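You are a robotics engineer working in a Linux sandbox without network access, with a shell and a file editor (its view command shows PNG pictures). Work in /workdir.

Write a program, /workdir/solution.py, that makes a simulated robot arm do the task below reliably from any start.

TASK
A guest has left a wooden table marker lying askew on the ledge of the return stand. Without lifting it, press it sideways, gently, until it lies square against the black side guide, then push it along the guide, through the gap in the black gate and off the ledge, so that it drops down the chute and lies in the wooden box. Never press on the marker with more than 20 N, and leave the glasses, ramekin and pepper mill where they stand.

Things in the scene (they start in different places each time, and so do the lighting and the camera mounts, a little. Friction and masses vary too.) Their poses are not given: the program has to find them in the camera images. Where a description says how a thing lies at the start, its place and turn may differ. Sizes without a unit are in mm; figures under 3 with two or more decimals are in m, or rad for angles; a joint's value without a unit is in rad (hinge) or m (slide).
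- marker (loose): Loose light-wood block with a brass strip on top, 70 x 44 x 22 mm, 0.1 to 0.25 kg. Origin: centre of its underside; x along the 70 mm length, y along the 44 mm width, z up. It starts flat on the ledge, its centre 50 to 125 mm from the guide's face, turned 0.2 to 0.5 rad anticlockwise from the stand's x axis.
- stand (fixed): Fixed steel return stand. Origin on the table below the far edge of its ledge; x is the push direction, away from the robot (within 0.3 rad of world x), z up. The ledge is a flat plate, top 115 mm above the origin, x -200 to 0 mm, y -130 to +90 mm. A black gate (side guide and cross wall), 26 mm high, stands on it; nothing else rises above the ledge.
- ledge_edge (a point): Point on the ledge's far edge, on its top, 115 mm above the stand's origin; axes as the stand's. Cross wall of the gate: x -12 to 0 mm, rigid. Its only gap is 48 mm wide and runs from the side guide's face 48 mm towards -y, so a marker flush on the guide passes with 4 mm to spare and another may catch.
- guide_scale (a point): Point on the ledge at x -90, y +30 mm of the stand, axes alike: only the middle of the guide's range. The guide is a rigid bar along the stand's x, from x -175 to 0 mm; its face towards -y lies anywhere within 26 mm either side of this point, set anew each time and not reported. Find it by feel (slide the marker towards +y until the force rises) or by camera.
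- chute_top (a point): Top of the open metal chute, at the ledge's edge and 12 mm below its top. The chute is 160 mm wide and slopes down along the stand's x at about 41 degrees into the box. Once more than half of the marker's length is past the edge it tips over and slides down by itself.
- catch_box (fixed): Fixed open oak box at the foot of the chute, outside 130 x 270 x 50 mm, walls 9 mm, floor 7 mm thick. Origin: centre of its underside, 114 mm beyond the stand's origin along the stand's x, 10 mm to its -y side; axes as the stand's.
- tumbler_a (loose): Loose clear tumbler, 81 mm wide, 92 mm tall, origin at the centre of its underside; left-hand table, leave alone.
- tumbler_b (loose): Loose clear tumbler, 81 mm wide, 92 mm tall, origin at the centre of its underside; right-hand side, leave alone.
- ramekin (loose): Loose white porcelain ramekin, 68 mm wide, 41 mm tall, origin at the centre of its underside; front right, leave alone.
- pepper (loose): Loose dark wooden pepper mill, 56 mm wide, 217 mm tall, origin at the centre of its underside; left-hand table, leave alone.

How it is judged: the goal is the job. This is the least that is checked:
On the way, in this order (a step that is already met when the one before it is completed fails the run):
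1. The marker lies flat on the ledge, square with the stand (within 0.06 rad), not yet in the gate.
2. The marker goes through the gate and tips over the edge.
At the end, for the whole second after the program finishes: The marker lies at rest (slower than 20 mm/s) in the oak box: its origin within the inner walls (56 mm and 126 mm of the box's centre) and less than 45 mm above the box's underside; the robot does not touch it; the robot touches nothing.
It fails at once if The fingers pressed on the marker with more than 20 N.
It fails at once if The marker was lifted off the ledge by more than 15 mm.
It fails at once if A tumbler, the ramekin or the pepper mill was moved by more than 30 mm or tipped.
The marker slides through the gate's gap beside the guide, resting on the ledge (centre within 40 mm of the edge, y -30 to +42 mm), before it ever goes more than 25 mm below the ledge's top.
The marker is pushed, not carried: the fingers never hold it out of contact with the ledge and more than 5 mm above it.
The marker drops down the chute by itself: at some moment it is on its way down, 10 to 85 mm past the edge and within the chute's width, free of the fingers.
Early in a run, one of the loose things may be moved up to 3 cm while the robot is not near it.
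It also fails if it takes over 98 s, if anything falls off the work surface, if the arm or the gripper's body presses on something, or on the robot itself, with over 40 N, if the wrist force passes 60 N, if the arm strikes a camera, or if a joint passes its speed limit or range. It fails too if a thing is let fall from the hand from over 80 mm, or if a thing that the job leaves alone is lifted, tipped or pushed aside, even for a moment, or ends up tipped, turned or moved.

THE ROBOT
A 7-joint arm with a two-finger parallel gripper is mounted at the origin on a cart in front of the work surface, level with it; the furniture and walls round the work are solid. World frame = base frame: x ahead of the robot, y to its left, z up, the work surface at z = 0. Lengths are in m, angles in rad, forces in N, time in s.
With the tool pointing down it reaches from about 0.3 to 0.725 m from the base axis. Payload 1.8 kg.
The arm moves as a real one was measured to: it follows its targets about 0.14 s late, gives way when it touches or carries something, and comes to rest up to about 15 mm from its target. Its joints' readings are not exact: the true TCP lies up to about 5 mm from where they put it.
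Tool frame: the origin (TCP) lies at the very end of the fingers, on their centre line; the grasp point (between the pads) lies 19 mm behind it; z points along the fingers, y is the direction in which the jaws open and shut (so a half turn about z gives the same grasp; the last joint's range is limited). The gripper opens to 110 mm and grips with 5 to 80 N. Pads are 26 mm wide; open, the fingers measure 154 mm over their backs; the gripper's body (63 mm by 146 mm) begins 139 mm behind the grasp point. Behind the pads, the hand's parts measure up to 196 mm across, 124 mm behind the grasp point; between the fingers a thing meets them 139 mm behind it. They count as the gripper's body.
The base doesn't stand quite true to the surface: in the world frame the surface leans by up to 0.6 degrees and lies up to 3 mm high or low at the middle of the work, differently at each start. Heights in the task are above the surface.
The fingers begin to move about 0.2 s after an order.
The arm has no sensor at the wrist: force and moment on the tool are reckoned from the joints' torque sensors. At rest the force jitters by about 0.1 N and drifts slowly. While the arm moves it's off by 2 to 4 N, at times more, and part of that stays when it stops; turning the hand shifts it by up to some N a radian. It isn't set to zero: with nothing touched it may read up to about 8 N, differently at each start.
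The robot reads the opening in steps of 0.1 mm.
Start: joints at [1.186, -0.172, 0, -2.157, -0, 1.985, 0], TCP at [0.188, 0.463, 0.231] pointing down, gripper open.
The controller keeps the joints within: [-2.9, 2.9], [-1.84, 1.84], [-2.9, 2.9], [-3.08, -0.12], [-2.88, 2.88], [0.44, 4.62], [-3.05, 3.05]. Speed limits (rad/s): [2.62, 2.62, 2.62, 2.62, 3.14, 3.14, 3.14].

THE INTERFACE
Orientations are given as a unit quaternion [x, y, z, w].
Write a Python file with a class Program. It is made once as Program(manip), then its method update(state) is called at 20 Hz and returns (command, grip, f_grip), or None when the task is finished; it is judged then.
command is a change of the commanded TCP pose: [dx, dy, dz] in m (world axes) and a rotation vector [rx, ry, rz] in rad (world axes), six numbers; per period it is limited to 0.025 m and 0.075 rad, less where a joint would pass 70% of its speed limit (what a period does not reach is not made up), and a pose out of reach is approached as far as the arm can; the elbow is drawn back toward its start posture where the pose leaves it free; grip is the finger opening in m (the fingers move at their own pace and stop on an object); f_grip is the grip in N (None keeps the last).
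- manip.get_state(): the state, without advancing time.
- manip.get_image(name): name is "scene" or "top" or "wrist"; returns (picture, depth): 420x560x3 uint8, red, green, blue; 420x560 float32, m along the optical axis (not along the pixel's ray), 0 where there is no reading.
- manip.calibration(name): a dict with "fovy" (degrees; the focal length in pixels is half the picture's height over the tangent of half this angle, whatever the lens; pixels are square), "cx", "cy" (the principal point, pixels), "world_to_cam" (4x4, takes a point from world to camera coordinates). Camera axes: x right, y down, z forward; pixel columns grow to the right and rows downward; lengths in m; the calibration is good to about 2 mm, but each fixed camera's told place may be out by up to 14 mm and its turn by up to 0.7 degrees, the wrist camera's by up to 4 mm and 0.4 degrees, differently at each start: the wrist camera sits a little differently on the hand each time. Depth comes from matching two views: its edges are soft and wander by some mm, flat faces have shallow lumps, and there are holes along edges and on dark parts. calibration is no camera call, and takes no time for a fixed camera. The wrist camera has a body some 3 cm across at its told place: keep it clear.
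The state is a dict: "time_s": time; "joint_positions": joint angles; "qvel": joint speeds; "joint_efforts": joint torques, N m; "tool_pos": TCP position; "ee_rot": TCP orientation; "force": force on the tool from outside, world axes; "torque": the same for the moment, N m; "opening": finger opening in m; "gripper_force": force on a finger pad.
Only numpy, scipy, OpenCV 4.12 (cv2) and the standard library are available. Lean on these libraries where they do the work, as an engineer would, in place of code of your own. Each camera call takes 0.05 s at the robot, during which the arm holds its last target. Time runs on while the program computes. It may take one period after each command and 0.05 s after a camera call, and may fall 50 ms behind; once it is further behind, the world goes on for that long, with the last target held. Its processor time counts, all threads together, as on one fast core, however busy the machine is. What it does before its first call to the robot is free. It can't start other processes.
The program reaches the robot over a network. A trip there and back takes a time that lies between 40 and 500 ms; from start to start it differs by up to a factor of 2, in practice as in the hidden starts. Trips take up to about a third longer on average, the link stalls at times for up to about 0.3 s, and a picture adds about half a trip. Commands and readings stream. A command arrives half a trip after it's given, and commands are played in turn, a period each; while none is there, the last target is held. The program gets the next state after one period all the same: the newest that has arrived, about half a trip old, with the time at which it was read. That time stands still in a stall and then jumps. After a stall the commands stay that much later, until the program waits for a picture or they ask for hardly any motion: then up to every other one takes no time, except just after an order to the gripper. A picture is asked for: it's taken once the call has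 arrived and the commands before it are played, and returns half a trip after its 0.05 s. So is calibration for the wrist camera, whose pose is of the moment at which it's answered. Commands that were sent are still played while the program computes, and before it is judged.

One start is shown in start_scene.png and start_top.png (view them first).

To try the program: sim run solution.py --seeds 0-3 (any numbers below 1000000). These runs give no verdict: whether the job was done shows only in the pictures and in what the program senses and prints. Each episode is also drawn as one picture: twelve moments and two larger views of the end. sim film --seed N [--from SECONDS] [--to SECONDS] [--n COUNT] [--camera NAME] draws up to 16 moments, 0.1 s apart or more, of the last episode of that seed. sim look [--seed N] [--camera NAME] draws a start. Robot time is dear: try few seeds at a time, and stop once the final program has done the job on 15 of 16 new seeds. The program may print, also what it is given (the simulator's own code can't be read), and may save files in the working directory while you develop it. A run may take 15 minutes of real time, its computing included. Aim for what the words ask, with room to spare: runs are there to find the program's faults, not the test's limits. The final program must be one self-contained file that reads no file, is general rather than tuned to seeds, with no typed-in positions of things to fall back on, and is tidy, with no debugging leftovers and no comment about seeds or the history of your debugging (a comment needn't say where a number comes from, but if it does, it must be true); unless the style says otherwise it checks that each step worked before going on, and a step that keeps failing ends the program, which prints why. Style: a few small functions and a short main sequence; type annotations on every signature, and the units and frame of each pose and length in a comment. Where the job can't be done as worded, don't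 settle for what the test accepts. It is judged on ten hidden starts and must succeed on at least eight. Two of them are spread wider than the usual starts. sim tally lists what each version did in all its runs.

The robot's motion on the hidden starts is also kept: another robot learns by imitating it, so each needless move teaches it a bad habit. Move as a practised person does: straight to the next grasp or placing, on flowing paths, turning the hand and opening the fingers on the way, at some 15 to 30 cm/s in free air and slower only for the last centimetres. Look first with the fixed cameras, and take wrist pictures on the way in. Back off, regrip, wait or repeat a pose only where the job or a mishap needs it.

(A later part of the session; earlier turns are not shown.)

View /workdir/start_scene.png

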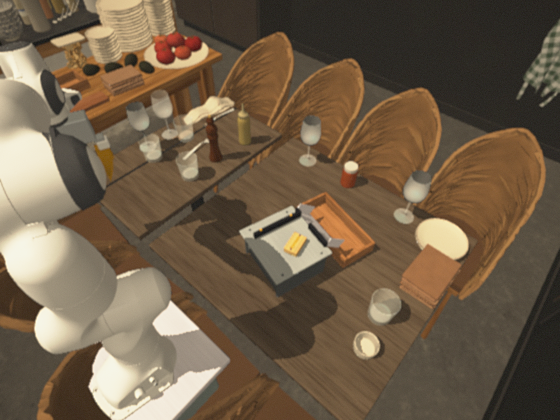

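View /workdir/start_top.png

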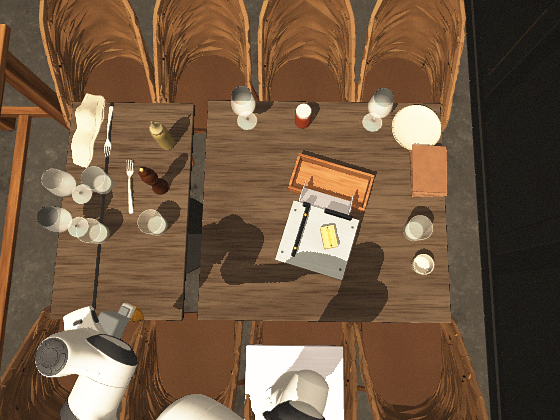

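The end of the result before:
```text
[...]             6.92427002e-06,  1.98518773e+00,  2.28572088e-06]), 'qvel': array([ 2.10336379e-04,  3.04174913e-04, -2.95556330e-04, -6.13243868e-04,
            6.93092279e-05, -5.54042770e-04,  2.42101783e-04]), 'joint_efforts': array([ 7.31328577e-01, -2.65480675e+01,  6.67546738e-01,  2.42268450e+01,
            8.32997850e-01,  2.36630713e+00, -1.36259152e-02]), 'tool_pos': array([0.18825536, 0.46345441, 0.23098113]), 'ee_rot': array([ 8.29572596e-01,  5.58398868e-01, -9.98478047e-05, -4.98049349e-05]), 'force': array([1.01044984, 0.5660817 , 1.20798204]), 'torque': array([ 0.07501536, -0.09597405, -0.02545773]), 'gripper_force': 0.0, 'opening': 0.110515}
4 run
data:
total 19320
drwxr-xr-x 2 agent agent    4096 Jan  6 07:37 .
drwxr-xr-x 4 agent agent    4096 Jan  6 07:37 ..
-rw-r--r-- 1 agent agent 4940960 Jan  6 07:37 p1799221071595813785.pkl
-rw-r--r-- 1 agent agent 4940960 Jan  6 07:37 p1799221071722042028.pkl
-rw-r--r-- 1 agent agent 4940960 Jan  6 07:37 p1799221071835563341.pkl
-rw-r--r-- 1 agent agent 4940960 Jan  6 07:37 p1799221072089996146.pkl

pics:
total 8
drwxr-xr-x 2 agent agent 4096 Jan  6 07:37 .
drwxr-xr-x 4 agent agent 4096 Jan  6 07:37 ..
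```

```bash
cd /workdir; cat > v.py <<'E'
import pickle,glob,numpy as np,cv2
rows=[]
for f in sorted(glob.glob('data/p*.pkl')):
    d=pickle.load(open(f,'rb'));r=[]
    for n in ['top','scene']:
        (im,dp),c=d[n]
        fo=210/np.tan(np.radians(c['fovy'])/2)
        v,u=np.mgrid[:420,:560]
        P=np.dstack([(u-c['cx'])/fo*dp,(v-c['cy'])/fo*dp,dp,np.ones_like(dp)])@np.linalg.inv(c['world_to_cam']).T
        z=cv2.applyColorMap(np.clip((P[...,2]+.02)/.18*255,0,255).astype('u1'),cv2.COLORMAP_TURBO);z[dp==0]=0
        s=np.s_[140:300,220:400] if n=='top' else np.s_[160:320,210:390]
        r+=[im[s][...,::-1],z[s]]
    rows.append(np.hstack(r))
cv2.imwrite('o.png',cv2.resize(np.vstack(rows),None,fx=2.4,fy=2.4,interpolation=cv2.INTER_CUBIC))
cv2.imwrite('w.png',d['wrist'][0][0][...,::-1])
from scipy.spatial.transform import Rotation as R
T=np.eye(4);T[:3,:3]=R.from_quat(d['st']['ee_rot']).as_matrix();T[:3,3]=d['st']['tool_pos']
print(T.round(3));print((np.linalg.inv(T)@np.linalg.inv(d['wrist'][1]['world_to_cam'])).round(4))
E
python v.py
```

View /workdir/o.png

View /workdir/w.png

```text
[[ 0.376  0.926 -0.     0.188]
 [ 0.926 -0.376 -0.     0.463]
 [-0.    -0.    -1.     0.231]
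 [ 0.     0.     0.     1.   ]]
[[-8.000e-04 -9.720e-01 -2.352e-01  7.860e-02]
 [ 1.000e+00 -7.000e-04 -4.000e-04  5.700e-03]
 [ 3.000e-04 -2.352e-01  9.720e-01 -2.221e-01]
 [ 0.000e+00  0.000e+00  0.000e+00  1.000e+00]]
```

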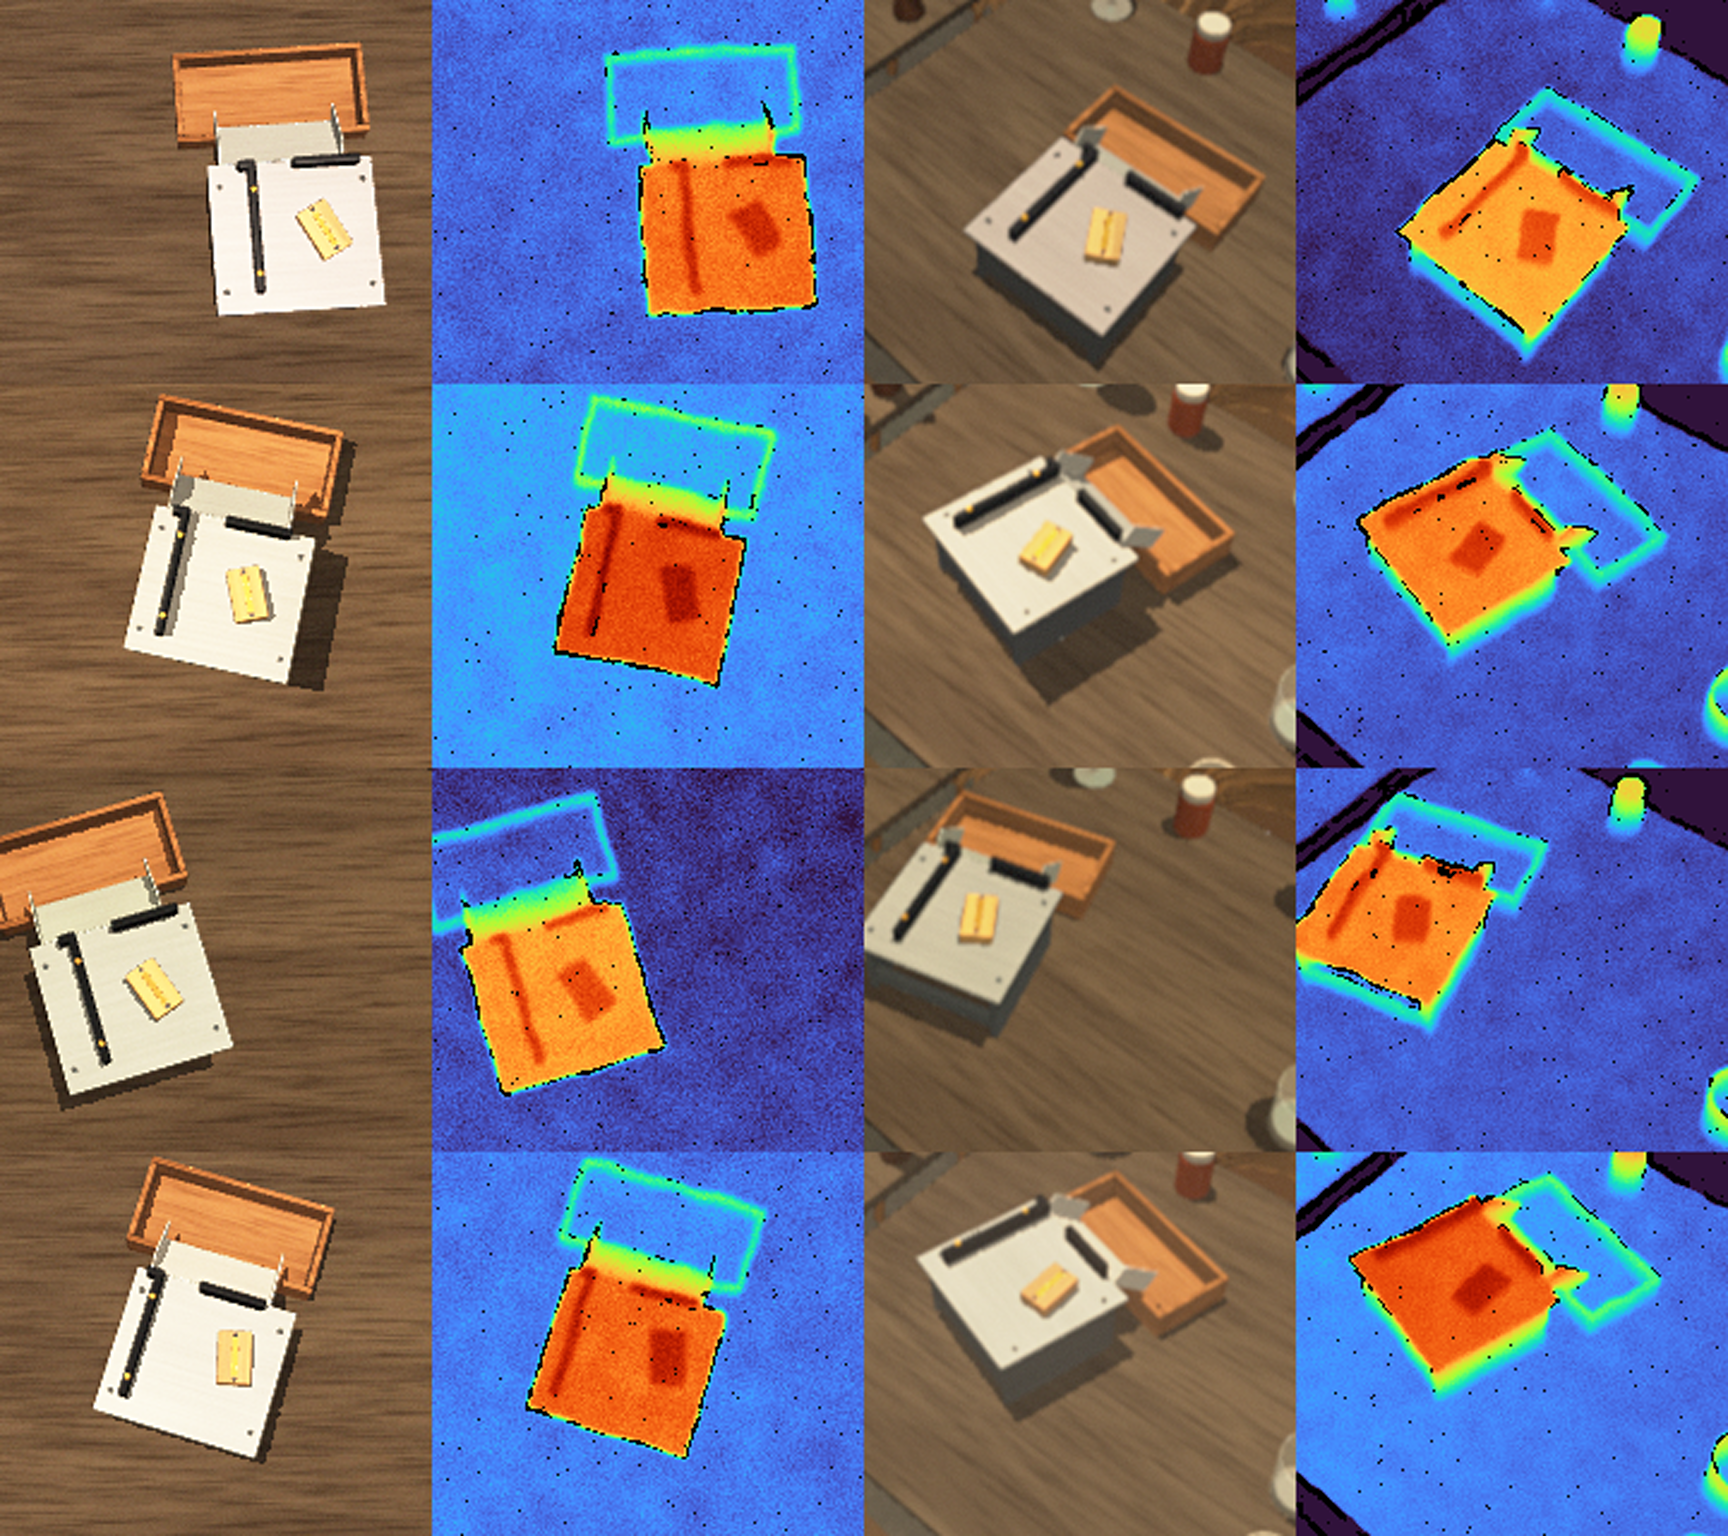

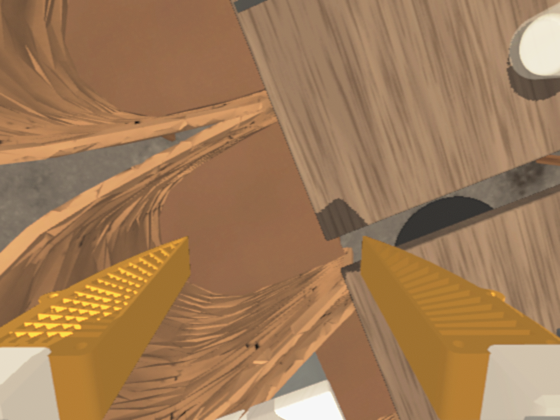

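```bash
cd /workdir; cat > probe2.py <<'E'
import numpy as np, pickle, time, cv2
from scipy.spatial.transform import Rotation as R
def cloud(dp,c):
    fo=210/np.tan(np.radians(c['fovy'])/2)
    v,u=np.mgrid[:420,:560]
    T=np.linalg.inv(c['world_to_cam'])
    return np.dstack([(u-c['cx'])/fo*dp,(v-c['cy'])/fo*dp,dp])@T[:3,:3].T+T[:3,3]
def stand(dp,c):
    P=cloud(dp,c)
    m=(dp>0)&(P[...,2]>.09)&(P[...,2]<.165)&(P[...,0]>.25)&(P[...,0]<.8)&(abs(P[...,1])<.35)
    m=cv2.morphologyEx(m.astype('u1'),cv2.MORPH_CLOSE,np.ones((3,3)))
    m=cv2.morphologyEx(m,cv2.MORPH_OPEN,np.ones((9,9)))
    n,l,s,_=cv2.connectedComponentsWithStats(m);k=1+s[1:,4].argmax()
    p=P[(l==k)&(dp>0)];p=p[p[:,2]>.09]
    ce,sz,a=cv2.minAreaRect(p[:,:2].astype('f4'))
    print(ce,sz,a,np.median(p[:,2]))
    return np.array(ce),np.radians((a+45)%90-45)
class Program:
    def __init__(s,m):
        s.m=m;s.g=s.run();s.log=[];s.pics=[];s.grip=.11
    def update(s,st):
        s.st=st
        try: c=next(s.g)
        except StopIteration:
            pickle.dump((s.log,s.pics),open(f'/workdir/data/q{time.time_ns()}.pkl','wb'));return None
        s.log.append((st,s.p.copy(),s.yaw))
        return c,s.grip,20
    def pic(s,n):
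        s.pics.append((n,s.m.get_image(n),s.m.calibration(n),s.m.get_state()))
    def go(s,p,yaw,T,hold=0):
        p0,y0=s.p.copy(),s.yaw;n=int(T*20)
        for i in range(1,n+1+hold):
            t=min(i/n,1);t=t*t*(3-2*t)
            q=p0+(p-p0)*t;y=y0+(yaw-y0)*t
            c=np.r_[q-s.p,0,0,y-s.yaw];s.p,s.yaw=q,y
            yield c
    def run(s):
        s.p=s.st['tool_pos'].copy();M=R.from_quat(s.st['ee_rot']).as_matrix();s.yaw=np.arctan2(M[1,0],M[0,0])
        s.pic('top');ce,a=stand(s.pics[0][1][1],s.pics[0][2])
        Rz=R.from_euler('z',a).as_matrix()
        W=lambda x,y,z:np.r_[ce,.115]+Rz@[x,y,z]
        s.grip=.03
        yield from s.go(W(0,-.08,.08),a+np.pi/2,2.8,15)
        s.pic('wrist')
        yield from s.go(W(0,-.1,.045),a+np.pi/2,.8,15)
        s.pic('wrist');s.pic('scene')
        yield from s.go(W(0,0,.045),a+np.pi/2,2.5,15)
        s.pic('wrist');s.grip=0
        yield from s.go(W(-.06,0,.045),a+np.pi/2,1,15)
        s.pic('wrist');s.pic('scene');s.pic('top')
        yield from s.go(W(.06,0,.045),a+np.pi/2,2.5,15)
        s.pic('wrist')
        s.grip=.03
        yield from s.go(W(0,-.08,.08),a,1.8,15)
        s.pic('wrist');s.pic('scene')
E
sim run probe2.py --seeds 1-2
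cat > v2.py <<'E'
import pickle,glob,numpy as np,cv2
from probe2 import cloud
from scipy.spatial.transform import Rotation as R
np.set_printoptions(precision=1,suppress=True,linewidth=150)
log,pics=pickle.load(open(sorted(glob.glob('data/q*'))[0],'rb'))
ims=[];zs=[]
for n,(im,dp),c,st in pics[1:]:
    if n=='top':continue
    ims.append(im[...,::-1])
    if n=='wrist' and len(zs)<3:
        P=cloud(dp,c);z=cv2.applyColorMap(np.clip((P[...,2]-.09)/.08*255,0,255).astype('u1'),cv2.COLORMAP_TURBO);z[dp==0]=0;zs.append(z)
ims+=zs
cv2.imwrite('o.png',np.vstack([np.hstack(ims[i:i+3]) for i in range(0,12,3)]))
for st,p,y in log[::4]:
    M=R.from_quat(st['ee_rot'])*(R.from_euler('z',y)*R.from_euler('x',np.pi)).inv()
    print('%.2f'%st['time_s'],p*1e3,(st['tool_pos']-p)*1e3,np.degrees(M.as_rotvec()),st['force'],'%.4f'%st['opening'])
E
python v2.py
```

View /workdir/o.png

```text
seed 1: ran (23.23 s)
  peaks (forces smoothed over 0.04 s; joint_speed as a share of its limit): {'wrist_N': 0.88, 'joint_speed': 0.36}
  printed:
    (0.4806414246559143, 0.09680761396884918) (0.21358966827392578, 0.21681709587574005) 15.422986030578613 0.10964787809861964
seed 2: ran (23.19 s)
  peaks (forces smoothed over 0.04 s; joint_speed as a share of its limit): {'wrist_N': 1.11, 'joint_speed': 0.36}
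  printed:
    (0.5409538149833679, -0.03199608623981476) (0.22015729546546936, 0.23224002122879028) 76.14739990234375 0.12959136153802608
seed 1 drawn, picture: /workdir/pics/film_6_1.png
seed 2 drawn, picture: /workdir/pics/film_6_2.png
2 run
0.00 [188.6 462.9 230.9] [-0.3  0.5  0. ] [-0.  0. -0.] [-0.1 -0.2 -2.4] 0.1105
0.46 [195.7 450.6 230.2] [-7.5 12.9  0.8] [-0.   0.  -0.2] [-0.1 -0.2 -2.4] 0.1105
0.63 [211.3 423.8 228.5] [-22.8  39.5   2.5] [ 0.   0.  -0.6] [-0.   0.2 -2.4] 0.1105
0.84 [233.8 385.1 226.1] [-40.6  73.7   2.4] [-0.2  0.2 -1.5] [-1.2  0.5 -1.9] 0.0582
1.04 [261.8 337.1 223. ] [-55.3 104.1   0.3] [-0.7  0.8 -2. ] [-0.9  0.5 -1.7] 0.0305
1.26 [293.8 282.1 219.6] [-60.3 119.6   1.9] [-1.   1.  -2.3] [-0.3  1.5 -1.7] 0.0300
1.46 [328.3 222.8 215.9] [-64.8 129.9   4.6] [-0.9  0.9 -2.6] [ 0.2  0.2 -2.5] 0.0300
1.64 [364.  161.6 212. ] [-70.5 139.4   6. ] [-0.8  0.9 -2.8] [-0.8 -0.4 -2.5] 0.0300
1.86 [399.2 101.  208.2] [-68.9 133.6   5.9] [-0.7  0.9 -2.7] [ 0.   0.5 -3.2] 0.0300
2.06 [432.7  43.5 204.6] [-69.2 127.8   6. ] [-0.5  1.1 -2.7] [-0.2 -0.4 -2.7] 0.0300
2.25 [462.8  -8.3 201.4] [-70.7 121.7   4.8] [ 0.3  0.8 -2.5] [-1.5  0.9 -2.2] 0.0300
2.46 [488.2 -52.  198.6] [-69.2 107.9   5.5] [ 1.5  0.2 -2.1] [-0.9 -0.2 -3.6] 0.0300
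2.65 [507.5 -85.  196.5] [-60.2  88.5   6.3] [ 1.1 -0.5 -1.6] [ 0.1 -0.5 -2.3] 0.0300
2.87 [ 519.  -104.9  195.3] [-43.8  59.8   4.4] [ 0.7 -0.5 -1.1] [-0.6 -0.  -2.9] 0.0300
3.06 [ 521.8 -109.7  195. ] [-26.8  32.1   1.9] [ 0.4 -0.3 -0.7] [-0.4 -0.9 -2.6] 0.0300
3.26 [ 521.8 -109.7  195. ] [-12.6   8.5  -0.7] [-0.1 -0.1 -0.5] [ 0.3 -0.9 -2.2] 0.0300
3.46 [ 521.8 -109.7  195. ] [-6.2 -0.6 -2.5] [-0.5  0.1 -0.4] [ 0.9 -0.6 -2.1] 0.0300
3.66 [ 521.8 -109.7  195. ] [-5.   0.8 -2.6] [-0.6  0.1 -0.3] [ 0.6 -1.  -1.8] 0.0300
4.50 [ 521.6 -110.5  193.5] [-4.7  1.3 -0.1] [-0.7  0.  -0.3] [ 1.2 -0.7 -1.2] 0.0300
4.70 [ 520.3 -115.8  183.9] [-3.4  6.6  9.4] [-0.7  0.  -0.3] [ 1.1 -0.9 -1.1] 0.0300
4.91 [ 518.5 -122.9  171.1] [-1.9 13.2 21.6] [-0.7  0.1 -0.3] [ 1.4 -0.5 -0.7] 0.0300
5.10 [ 517.2 -128.3  161.5] [-0.6 13.5 26.2] [-0.7  0.3 -0.3] [ 1.1 -0.1 -0.9] 0.0300
5.31 [ 517.  -129.1  160. ] [-0.2  5.9 15.7] [-0.9  0.4 -0.3] [ 0.3 -0.  -1. ] 0.0300
5.49 [ 517.  -129.1  160. ] [-1.7  0.1  4.5] [-0.9  0.6 -0.3] [-0.5 -0.1 -1.2] 0.0300
5.69 [ 517.  -129.1  160. ] [-2.6 -2.   0.1] [-0.9  0.7 -0.4] [-0.4  0.  -1.1] 0.0300
5.90 [ 517.  -129.1  160. ] [-2.2 -1.3  0.2] [-0.9  0.7 -0.3] [-0.7 -0.1 -0.9] 0.0300
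7.12 [ 517.3 -128.1  160. ] [-2.4 -2.2  0.3] [-0.9  0.7 -0.3] [-0.5 -0.4 -1.1] 0.0300
7.33 [ 518.3 -123.9  160. ] [-3.4 -6.4  0.3] [-0.9  0.7 -0.3] [-0.5 -0.3 -1.3] 0.0300
7.53 [ 520.  -117.1  160. ] [ -4.9 -12.4   0.3] [-0.9  0.7 -0.3] [-0.5 -0.6 -1.2] 0.0300
7.73 [ 522.2 -108.1  160. ] [ -6.2 -17.6   0.4] [-0.8  0.7  0.1] [-0.6 -1.4 -2.2] 0.0300
7.90 [524.8 -97.7 160. ] [ -7.5 -22.6   0.4] [-0.8  0.6  0.5] [-0.8 -1.7 -2.7] 0.0300
8.09 [527.5 -86.4 160. ] [ -8.4 -25.8   0.4] [-0.7  0.6  1.1] [-0.3 -1.3 -1.8] 0.0300
8.32 [530.4 -74.7 160. ] [ -8.7 -25.4   0.5] [-0.6  0.5  1.3] [-0.3 -1.5 -2.8] 0.0300
8.52 [533.2 -63.4 160. ] [ -9.3 -25.6   0.5] [-0.7  0.5  1.3] [ 0.4 -1.8 -2.7] 0.0300
8.71 [535.8 -53.  160. ] [-10.  -25.3   0.6] [-0.7  0.5  1.3] [-0.2 -2.1 -2.9] 0.0300
8.92 [538. -44. 160.] [-10.3 -22.7   0.2] [-0.7  0.4  1.3] [ 0.9 -2.2 -2.8] 0.0300
9.12 [539.7 -37.2 160. ] [-10.4 -19.3  -0.5] [-0.7  0.4  1.3] [ 0.3 -1.1 -2.2] 0.0300
9.32 [540.7 -33.  160. ] [-10.2 -14.3  -1.1] [-0.7  0.4  1.2] [ 0.  -2.1 -2.8] 0.0300
9.52 [541. -32. 160.] [-9.4 -8.8 -1.4] [-0.7  0.3  1.2] [-0.5 -2.1 -2.2] 0.0300
9.62 [541. -32. 160.] [-8.7 -6.2 -1.4] [-0.7  0.3  1.2] [-0.8 -1.9 -2.1] 0.0300
9.89 [541. -32. 160.] [-7.5 -2.5 -1.4] [-0.7  0.3  1.2] [-0.8 -1.6 -2.3] 0.0300
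10.13 [541. -32. 160.] [-7.4 -2.3 -1.5] [-0.7  0.3  1.3] [-0.7 -1.9 -2.3] 0.0300
11.07 [539.3 -31.6 160. ] [-5.7 -2.1 -1.5] [-0.7  0.3  1.3] [-0.6 -2.  -2.5] 0.0300
11.28 [528.4 -28.9 160. ] [ 5.2 -4.8 -1.5] [-0.7  0.3  1.3] [-0.6 -1.9 -2.3] 0.0300
11.47 [511.8 -24.8 160. ] [21.8 -8.6 -1.5] [-0.7  0.3  1.3] [-0.7 -2.3 -2.4] 0.0252
11.66 [495.3 -20.7 160. ] [ 37.7 -11.1  -2.1] [-0.7  0.4  1.3] [ 0. -2. -2.] 0.0007
11.86 [484.3 -18.  160. ] [ 39.6 -10.4  -6.3] [-0.6  1.   1.2] [ 1.7 -0.9 -2.3] 0.0005
12.07 [482.7 -17.6 160. ] [24.4 -6.1 -6.8] [-0.5  1.3  1.2] [ 2.  -1.3 -2.7] 0.0005
12.28 [482.7 -17.6 160. ] [ 9.4 -2.5 -4.6] [-0.5  1.2  1.2] [ 1.  -0.9 -2.8] 0.0005
12.48 [482.7 -17.6 160. ] [ 3.5 -1.4 -3.6] [-0.4  1.   1.2] [ 1.3 -1.  -2.7] 0.0005
12.67 [482.7 -17.6 160. ] [ 3.3 -1.3 -4. ] [-0.4  1.   1.2] [ 1.4 -1.2 -2.7] 0.0005
14.30 [483.9 -17.9 160. ] [ 2.1 -1.1 -4.1] [-0.4  1.   1.2] [ 1.4 -1.2 -2.5] 0.0005
14.51 [488.9 -19.2 160. ] [-2.9  0.2 -4.1] [-0.4  1.   1.2] [ 1.3 -1.2 -2.6] 0.0005
14.72 [497.1 -21.2 160. ] [-10.8   2.   -4. ] [-0.4  0.9  1.2] [ 1.4 -1.1 -2.8] 0.0005
14.93 [507.9 -23.8 160. ] [-20.3   3.8  -3.7] [-0.4  0.7  1.1] [ 0.4 -0.7 -2.9] 0.0005
15.12 [520.4 -26.9 160. ] [-30.8   5.6  -2.7] [-0.5  0.4  1. ] [-1.  -0.  -3.1] 0.0005
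15.33 [534.  -30.3 160. ] [-36.    6.6   0.1] [-0.5 -0.   0.8] [-1.2  0.3 -2.8] 0.0005
15.53 [547.9 -33.7 160. ] [-37.9   7.4   0.2] [-0.6 -0.2  0.5] [-1.2  0.5 -1.5] 0.0005
15.72 [561.5 -37.1 160. ] [-37.5   7.8  -0.9] [-0.7 -0.4  0.3] [-1.2 -0.5 -2.3] 0.0005
15.93 [574.  -40.2 160. ] [-33.7   7.2  -1.6] [-0.8 -0.6  0. ] [-1.6  0.7 -2. ] 0.0005
16.13 [584.8 -42.8 160. ] [-30.7   6.5  -1.7] [-0.8 -0.6 -0.2] [-1.4  0.1 -2.1] 0.0005
16.31 [593.  -44.8 160. ] [-27.7   5.7  -1.7] [-0.9 -0.6 -0.4] [-0.4 -0.2 -2.3] 0.0005
16.52 [598.  -46.1 160. ] [-20.3   3.6  -1.9] [-1.  -0.5 -0.4] [-0.1 -0.5 -2.7] 0.0005
16.73 [599.2 -46.4 160. ] [-12.4   1.4  -2.2] [-1.  -0.5 -0.4] [-0.6 -0.5 -2.8] 0.0005
16.79 [599.2 -46.4 160. ] [-10.    0.8  -2.3] [-1.  -0.4 -0.4] [-0.7 -0.9 -2.9] 0.0005
17.11 [599.2 -46.4 160. ] [-3.6 -0.9 -2.8] [-1.1 -0.4 -0.4] [-0.9 -0.8 -3. ] 0.0005
17.32 [599.2 -46.4 160. ] [-3.2 -1.  -2.7] [-1.1 -0.4 -0.4] [-1.2 -0.8 -3.1] 0.0005
18.12 [598.5 -46.9 160.3] [-2.6 -0.8 -3. ] [-1.1 -0.3  0.4] [-1.  -0.7 -3.1] 0.0005
18.31 [593.5 -51.1 162.6] [ 2.5  3.3 -5.3] [-1.1 -0.3  6.2] [-0.9 -0.6 -3.1] 0.0005
18.52 [584.6 -58.3 166.6] [11.1 10.  -9.3] [-1.1 -0.2 16.4] [-0.8 -0.3 -3.2] 0.0034
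18.71 [573.2 -67.6 171.8] [ 21.5  16.2 -14.7] [-1.   0.  25.7] [-0.  -0.2 -2.6] 0.0292
18.93 [560.5 -78.  177.5] [ 31.6  19.4 -19.8] [-0.9  0.3 31.1] [ 0.6  1.2 -3.2] 0.0300
18.97 [547.8 -88.4 183.2] [ 43.5  27.9 -24.8] [-0.9  0.5 43.5] [ 0.1  1.3 -3.3] 0.0300
19.33 [536.4 -97.7 188.4] [ 40.9  21.1 -18.9] [-0.9  0.5 37.5] [ 0.7 -0.4 -2.9] 0.0300
19.52 [ 527.5 -105.   192.4] [ 41.6  22.8 -19.8] [-0.8  0.5 37.1] [ 0.3 -0.2 -3. ] 0.0300
19.72 [ 522.5 -109.1  194.7] [ 34.6  17.  -17. ] [-0.7  0.5 29. ] [-0.3 -1.5 -2.8] 0.0300
19.92 [ 521.8 -109.7  195. ] [ 23.6   8.3 -11.3] [-0.6  0.4 17. ] [-0.2 -0.5 -3.5] 0.0300
20.12 [ 521.8 -109.7  195. ] [14.2  1.9 -6.8] [-0.5  0.3  7.1] [-1.4 -1.2 -3.5] 0.0300
20.32 [ 521.8 -109.7  195. ] [ 9.3 -1.4 -4.9] [-0.4  0.2  2.3] [-1.4 -1.  -3.3] 0.0300
20.52 [ 521.8 -109.7  195. ] [ 8.  -2.2 -5. ] [-0.4  0.2  1.3] [-1.1 -1.1 -3.4] 0.0300
```

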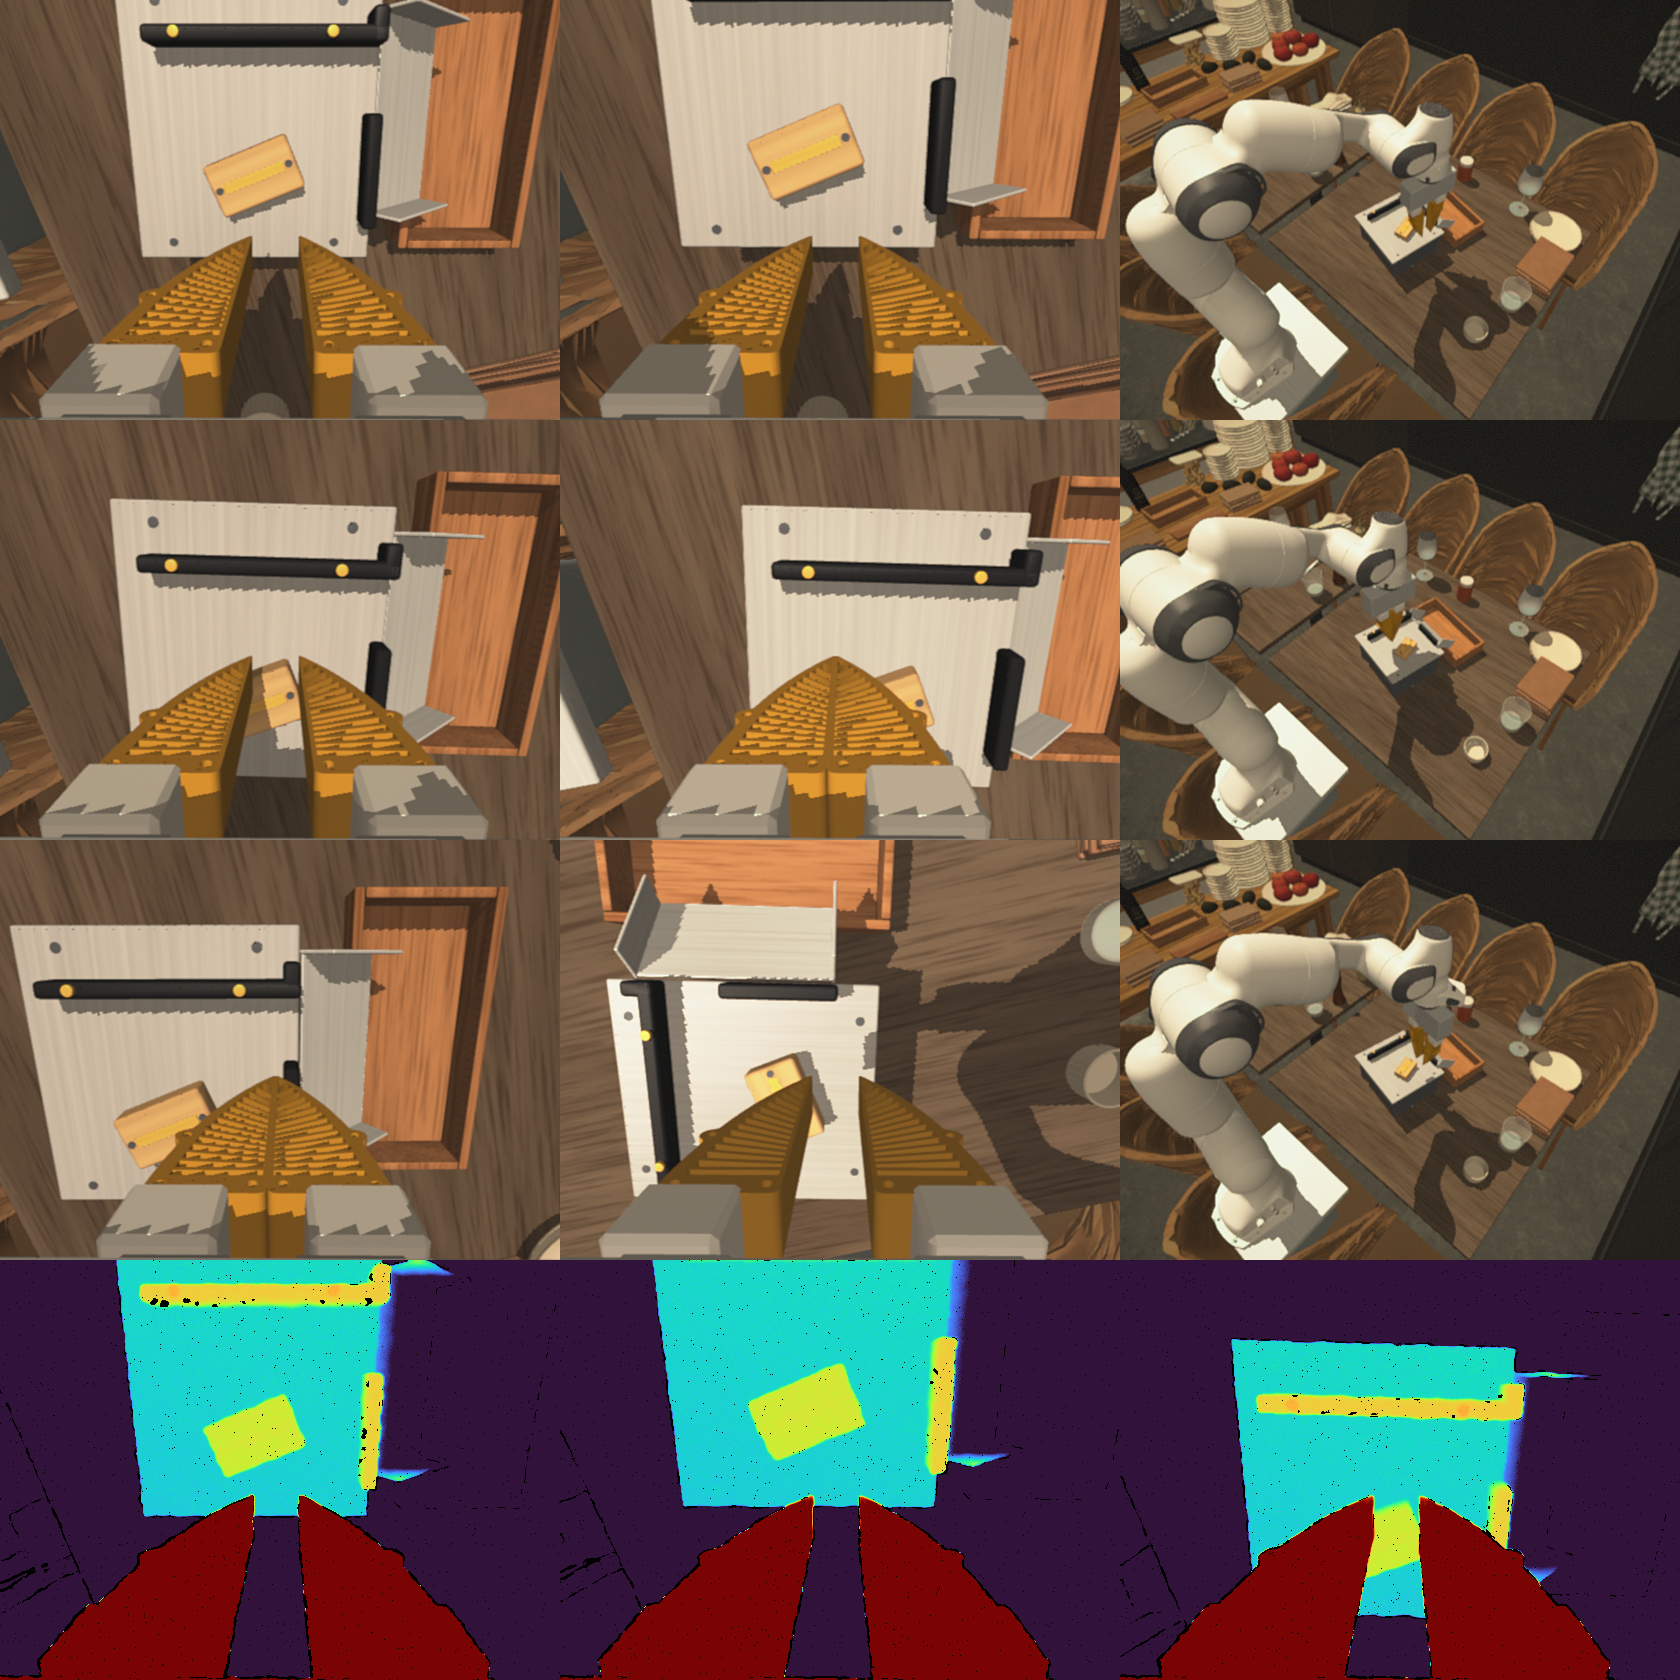

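```bash
cd /workdir; cat > v3.py <<'E'
import pickle,glob,numpy as np,cv2
from probe2 import cloud
from scipy.spatial.transform import Rotation as R
np.set_printoptions(precision=1,suppress=True,linewidth=150)
out=[]
for f in sorted(glob.glob('data/q*')):
  log,pics=pickle.load(open(f,'rb'))
  n,(im,dp),c,st=pics[1]
  P=R.from_quat(st['ee_rot']).inv().apply((cloud(dp,c)-st['tool_pos']).reshape(-1,3)).reshape(420,560,3)*1e3
  T=np.eye(4);T[:3,:3]=R.from_quat(st['ee_rot']).as_matrix();T[:3,3]=st['tool_pos']
  print((np.linalg.inv(T)@np.linalg.inv(c['world_to_cam']))[:3,3]*1e3)
  for z in range(5,-60,-5):
    for s in (-1,1):
      m=(dp>0)&(P[...,2]<z)&(P[...,2]>z-5)&(P[...,1]*s>0)&(abs(P[...,1])<60)
      if m.sum()>3: print(z,s,m.sum(),'x',np.percentile(P[m][:,0],[2,50,80,98]),'y',np.percentile(P[m][:,1],[2,98]),end=' | ')
    print()
  out.append(cv2.resize(im[215:305,215:335,::-1],None,fx=6,fy=6,interpolation=cv2.INTER_CUBIC))
  n,(im,dp),c,st=pics[3]
  out.append(cv2.resize(im[170:260,240:360,::-1],None,fx=6,fy=6,interpolation=cv2.INTER_CUBIC))
cv2.imwrite('o.png',np.vstack([np.hstack(out[:2]),np.hstack(out[2:])]))
E
python v3.py
```

View /workdir/o.png

View /workdir/pics/film_6_1.png

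```text
[  78.6    5.7 -222.1]
5 -1 11 x [-20.3  -1.2   7.4   8.8] y [-20.8 -13.9] | 5 1 16 x [-44.6  -0.3   6.5   8.8] y [16.6 28.7] | 
0 -1 27 x [-62.6  -0.1   8.3  10.5] y [-34.  -13.4] | 0 1 17 x [-42.9   5.6   9.8  10.5] y [16.3 48.2] | 
-5 -1 60 x [-20.5   9.    9.8  10.7] y [-37.2 -13. ] | -5 1 38 x [-22.6   9.2  10.1  10.6] y [16.6 33.8] | 
-10 -1 47 x [-42.2   8.6  10.   10.7] y [-34.7 -13.1] | -10 1 39 x [-48.8   9.4  10.3  10.6] y [15.9 29.1] | 
-15 -1 105 x [-10.9   8.7  10.   10.6] y [-29.7 -13.1] | -15 1 81 x [-38.7   9.2  10.1  10.5] y [15.8 50.9] | 
-20 -1 101 x [-7.9  9.3 10.3 10.8] y [-34.  -13.3] | -20 1 76 x [-16.5   9.3  10.1  10.5] y [16.  33.4] | 
-25 -1 118 x [-31.4   8.8  10.1  10.8] y [-31.8 -13.2] | -25 1 102 x [-6.2  9.4 10.  10.5] y [15.8 42.2] | 
-30 -1 149 x [-13.6   9.1  10.2  10.7] y [-39.8 -13.2] | -30 1 150 x [-11.9   9.1  10.   10.5] y [16.1 38.4] | 
-35 -1 164 x [-16.2   9.3  10.3  11. ] y [-36.6 -13.2] | -35 1 128 x [-1.4  9.1  9.9 10.6] y [15.8 40.9] | 
-40 -1 191 x [-17.3   9.2  10.2  10.8] y [-37.4 -13.4] | -40 1 179 x [-4.3  9.2 10.1 10.7] y [16.1 39.6] | 
-45 -1 223 x [-16.    9.5  10.4  11. ] y [-40.5 -13.4] | -45 1 207 x [-16.4   9.1   9.9  10.7] y [15.9 54.4] | 
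-50 -1 284 x [-23.9   9.4  10.3  10.9] y [-40.2 -13.4] | -50 1 208 x [ 3.4  9.4  9.9 10.4] y [16.  42.6] | 
-55 -1 257 x [-15.5   9.6  10.2  10.8] y [-43.4 -13.6] | -55 1 241 x [-13.2   9.5  10.1  10.6] y [15.9 49.7] | 
[  78.6    5.7 -222.1]
5 -1 24 x [-126.    -6.4    6.6    8.7] y [-49.2 -17.4] | 5 1 18 x [-4.7  4.   7.9  9.1] y [12.7 39.4] | 
0 -1 22 x [-25.8   3.2   9.1  11.2] y [-53.1 -17.6] | 0 1 20 x [-20.9   2.2   9.6  11.2] y [12.6 44.1] | 
-5 -1 43 x [-69.7   9.1  10.9  11.6] y [-41.1 -17. ] | -5 1 32 x [-11.7   9.6  11.   11.7] y [12.5 39.5] | 
-10 -1 71 x [-27.4   8.8  10.4  11.4] y [-47.4 -16.7] | -10 1 40 x [-27.8   9.8  10.6  11.3] y [12.8 41.6] | 
-15 -1 107 x [-11.2   8.9  10.5  11.3] y [-48.1 -16.6] | -15 1 59 x [-5.5 10.2 10.9 11.4] y [12.7 45. ] | 
-20 -1 99 x [-24.4   8.5  10.6  11.7] y [-47.6 -16.6] | -20 1 78 x [-2.4  9.9 11.  11.4] y [12.5 47.8] | 
-25 -1 131 x [-30.7   9.6  10.7  11.4] y [-35.4 -16.7] | -25 1 107 x [-2.9 10.2 11.1 11.8] y [12.8 35.8] | 
-30 -1 146 x [-25.2   9.3  10.8  11.3] y [-45.2 -16.6] | -30 1 123 x [-6.2 10.5 11.3 11.9] y [12.7 35.7] | 
-35 -1 156 x [-17.2   9.8  10.9  11.5] y [-42.3 -16.8] | -35 1 117 x [-6.1 10.4 11.2 11.8] y [12.7 43.9] | 
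-40 -1 200 x [-13.3   9.9  11.1  11.8] y [-48.5 -16.8] | -40 1 154 x [-3.6 10.6 11.2 11.7] y [12.5 36. ] | 
-45 -1 217 x [-10.6  10.4  11.3  11.9] y [-42.8 -16.9] | -45 1 170 x [-14.3  10.7  11.4  11.8] y [12.9 43.2] | 
-50 -1 247 x [-10.4  10.5  11.2  11.7] y [-44.3 -16.9] | -50 1 192 x [-9.9 10.9 11.6 12. ] y [12.7 40.7] | 
-55 -1 290 x [-16.2  10.6  11.3  11.7] y [-47.2 -16.9] | -55 1 238 x [-7.1 11.1 11.6 12.1] y [12.5 40.2] |
```

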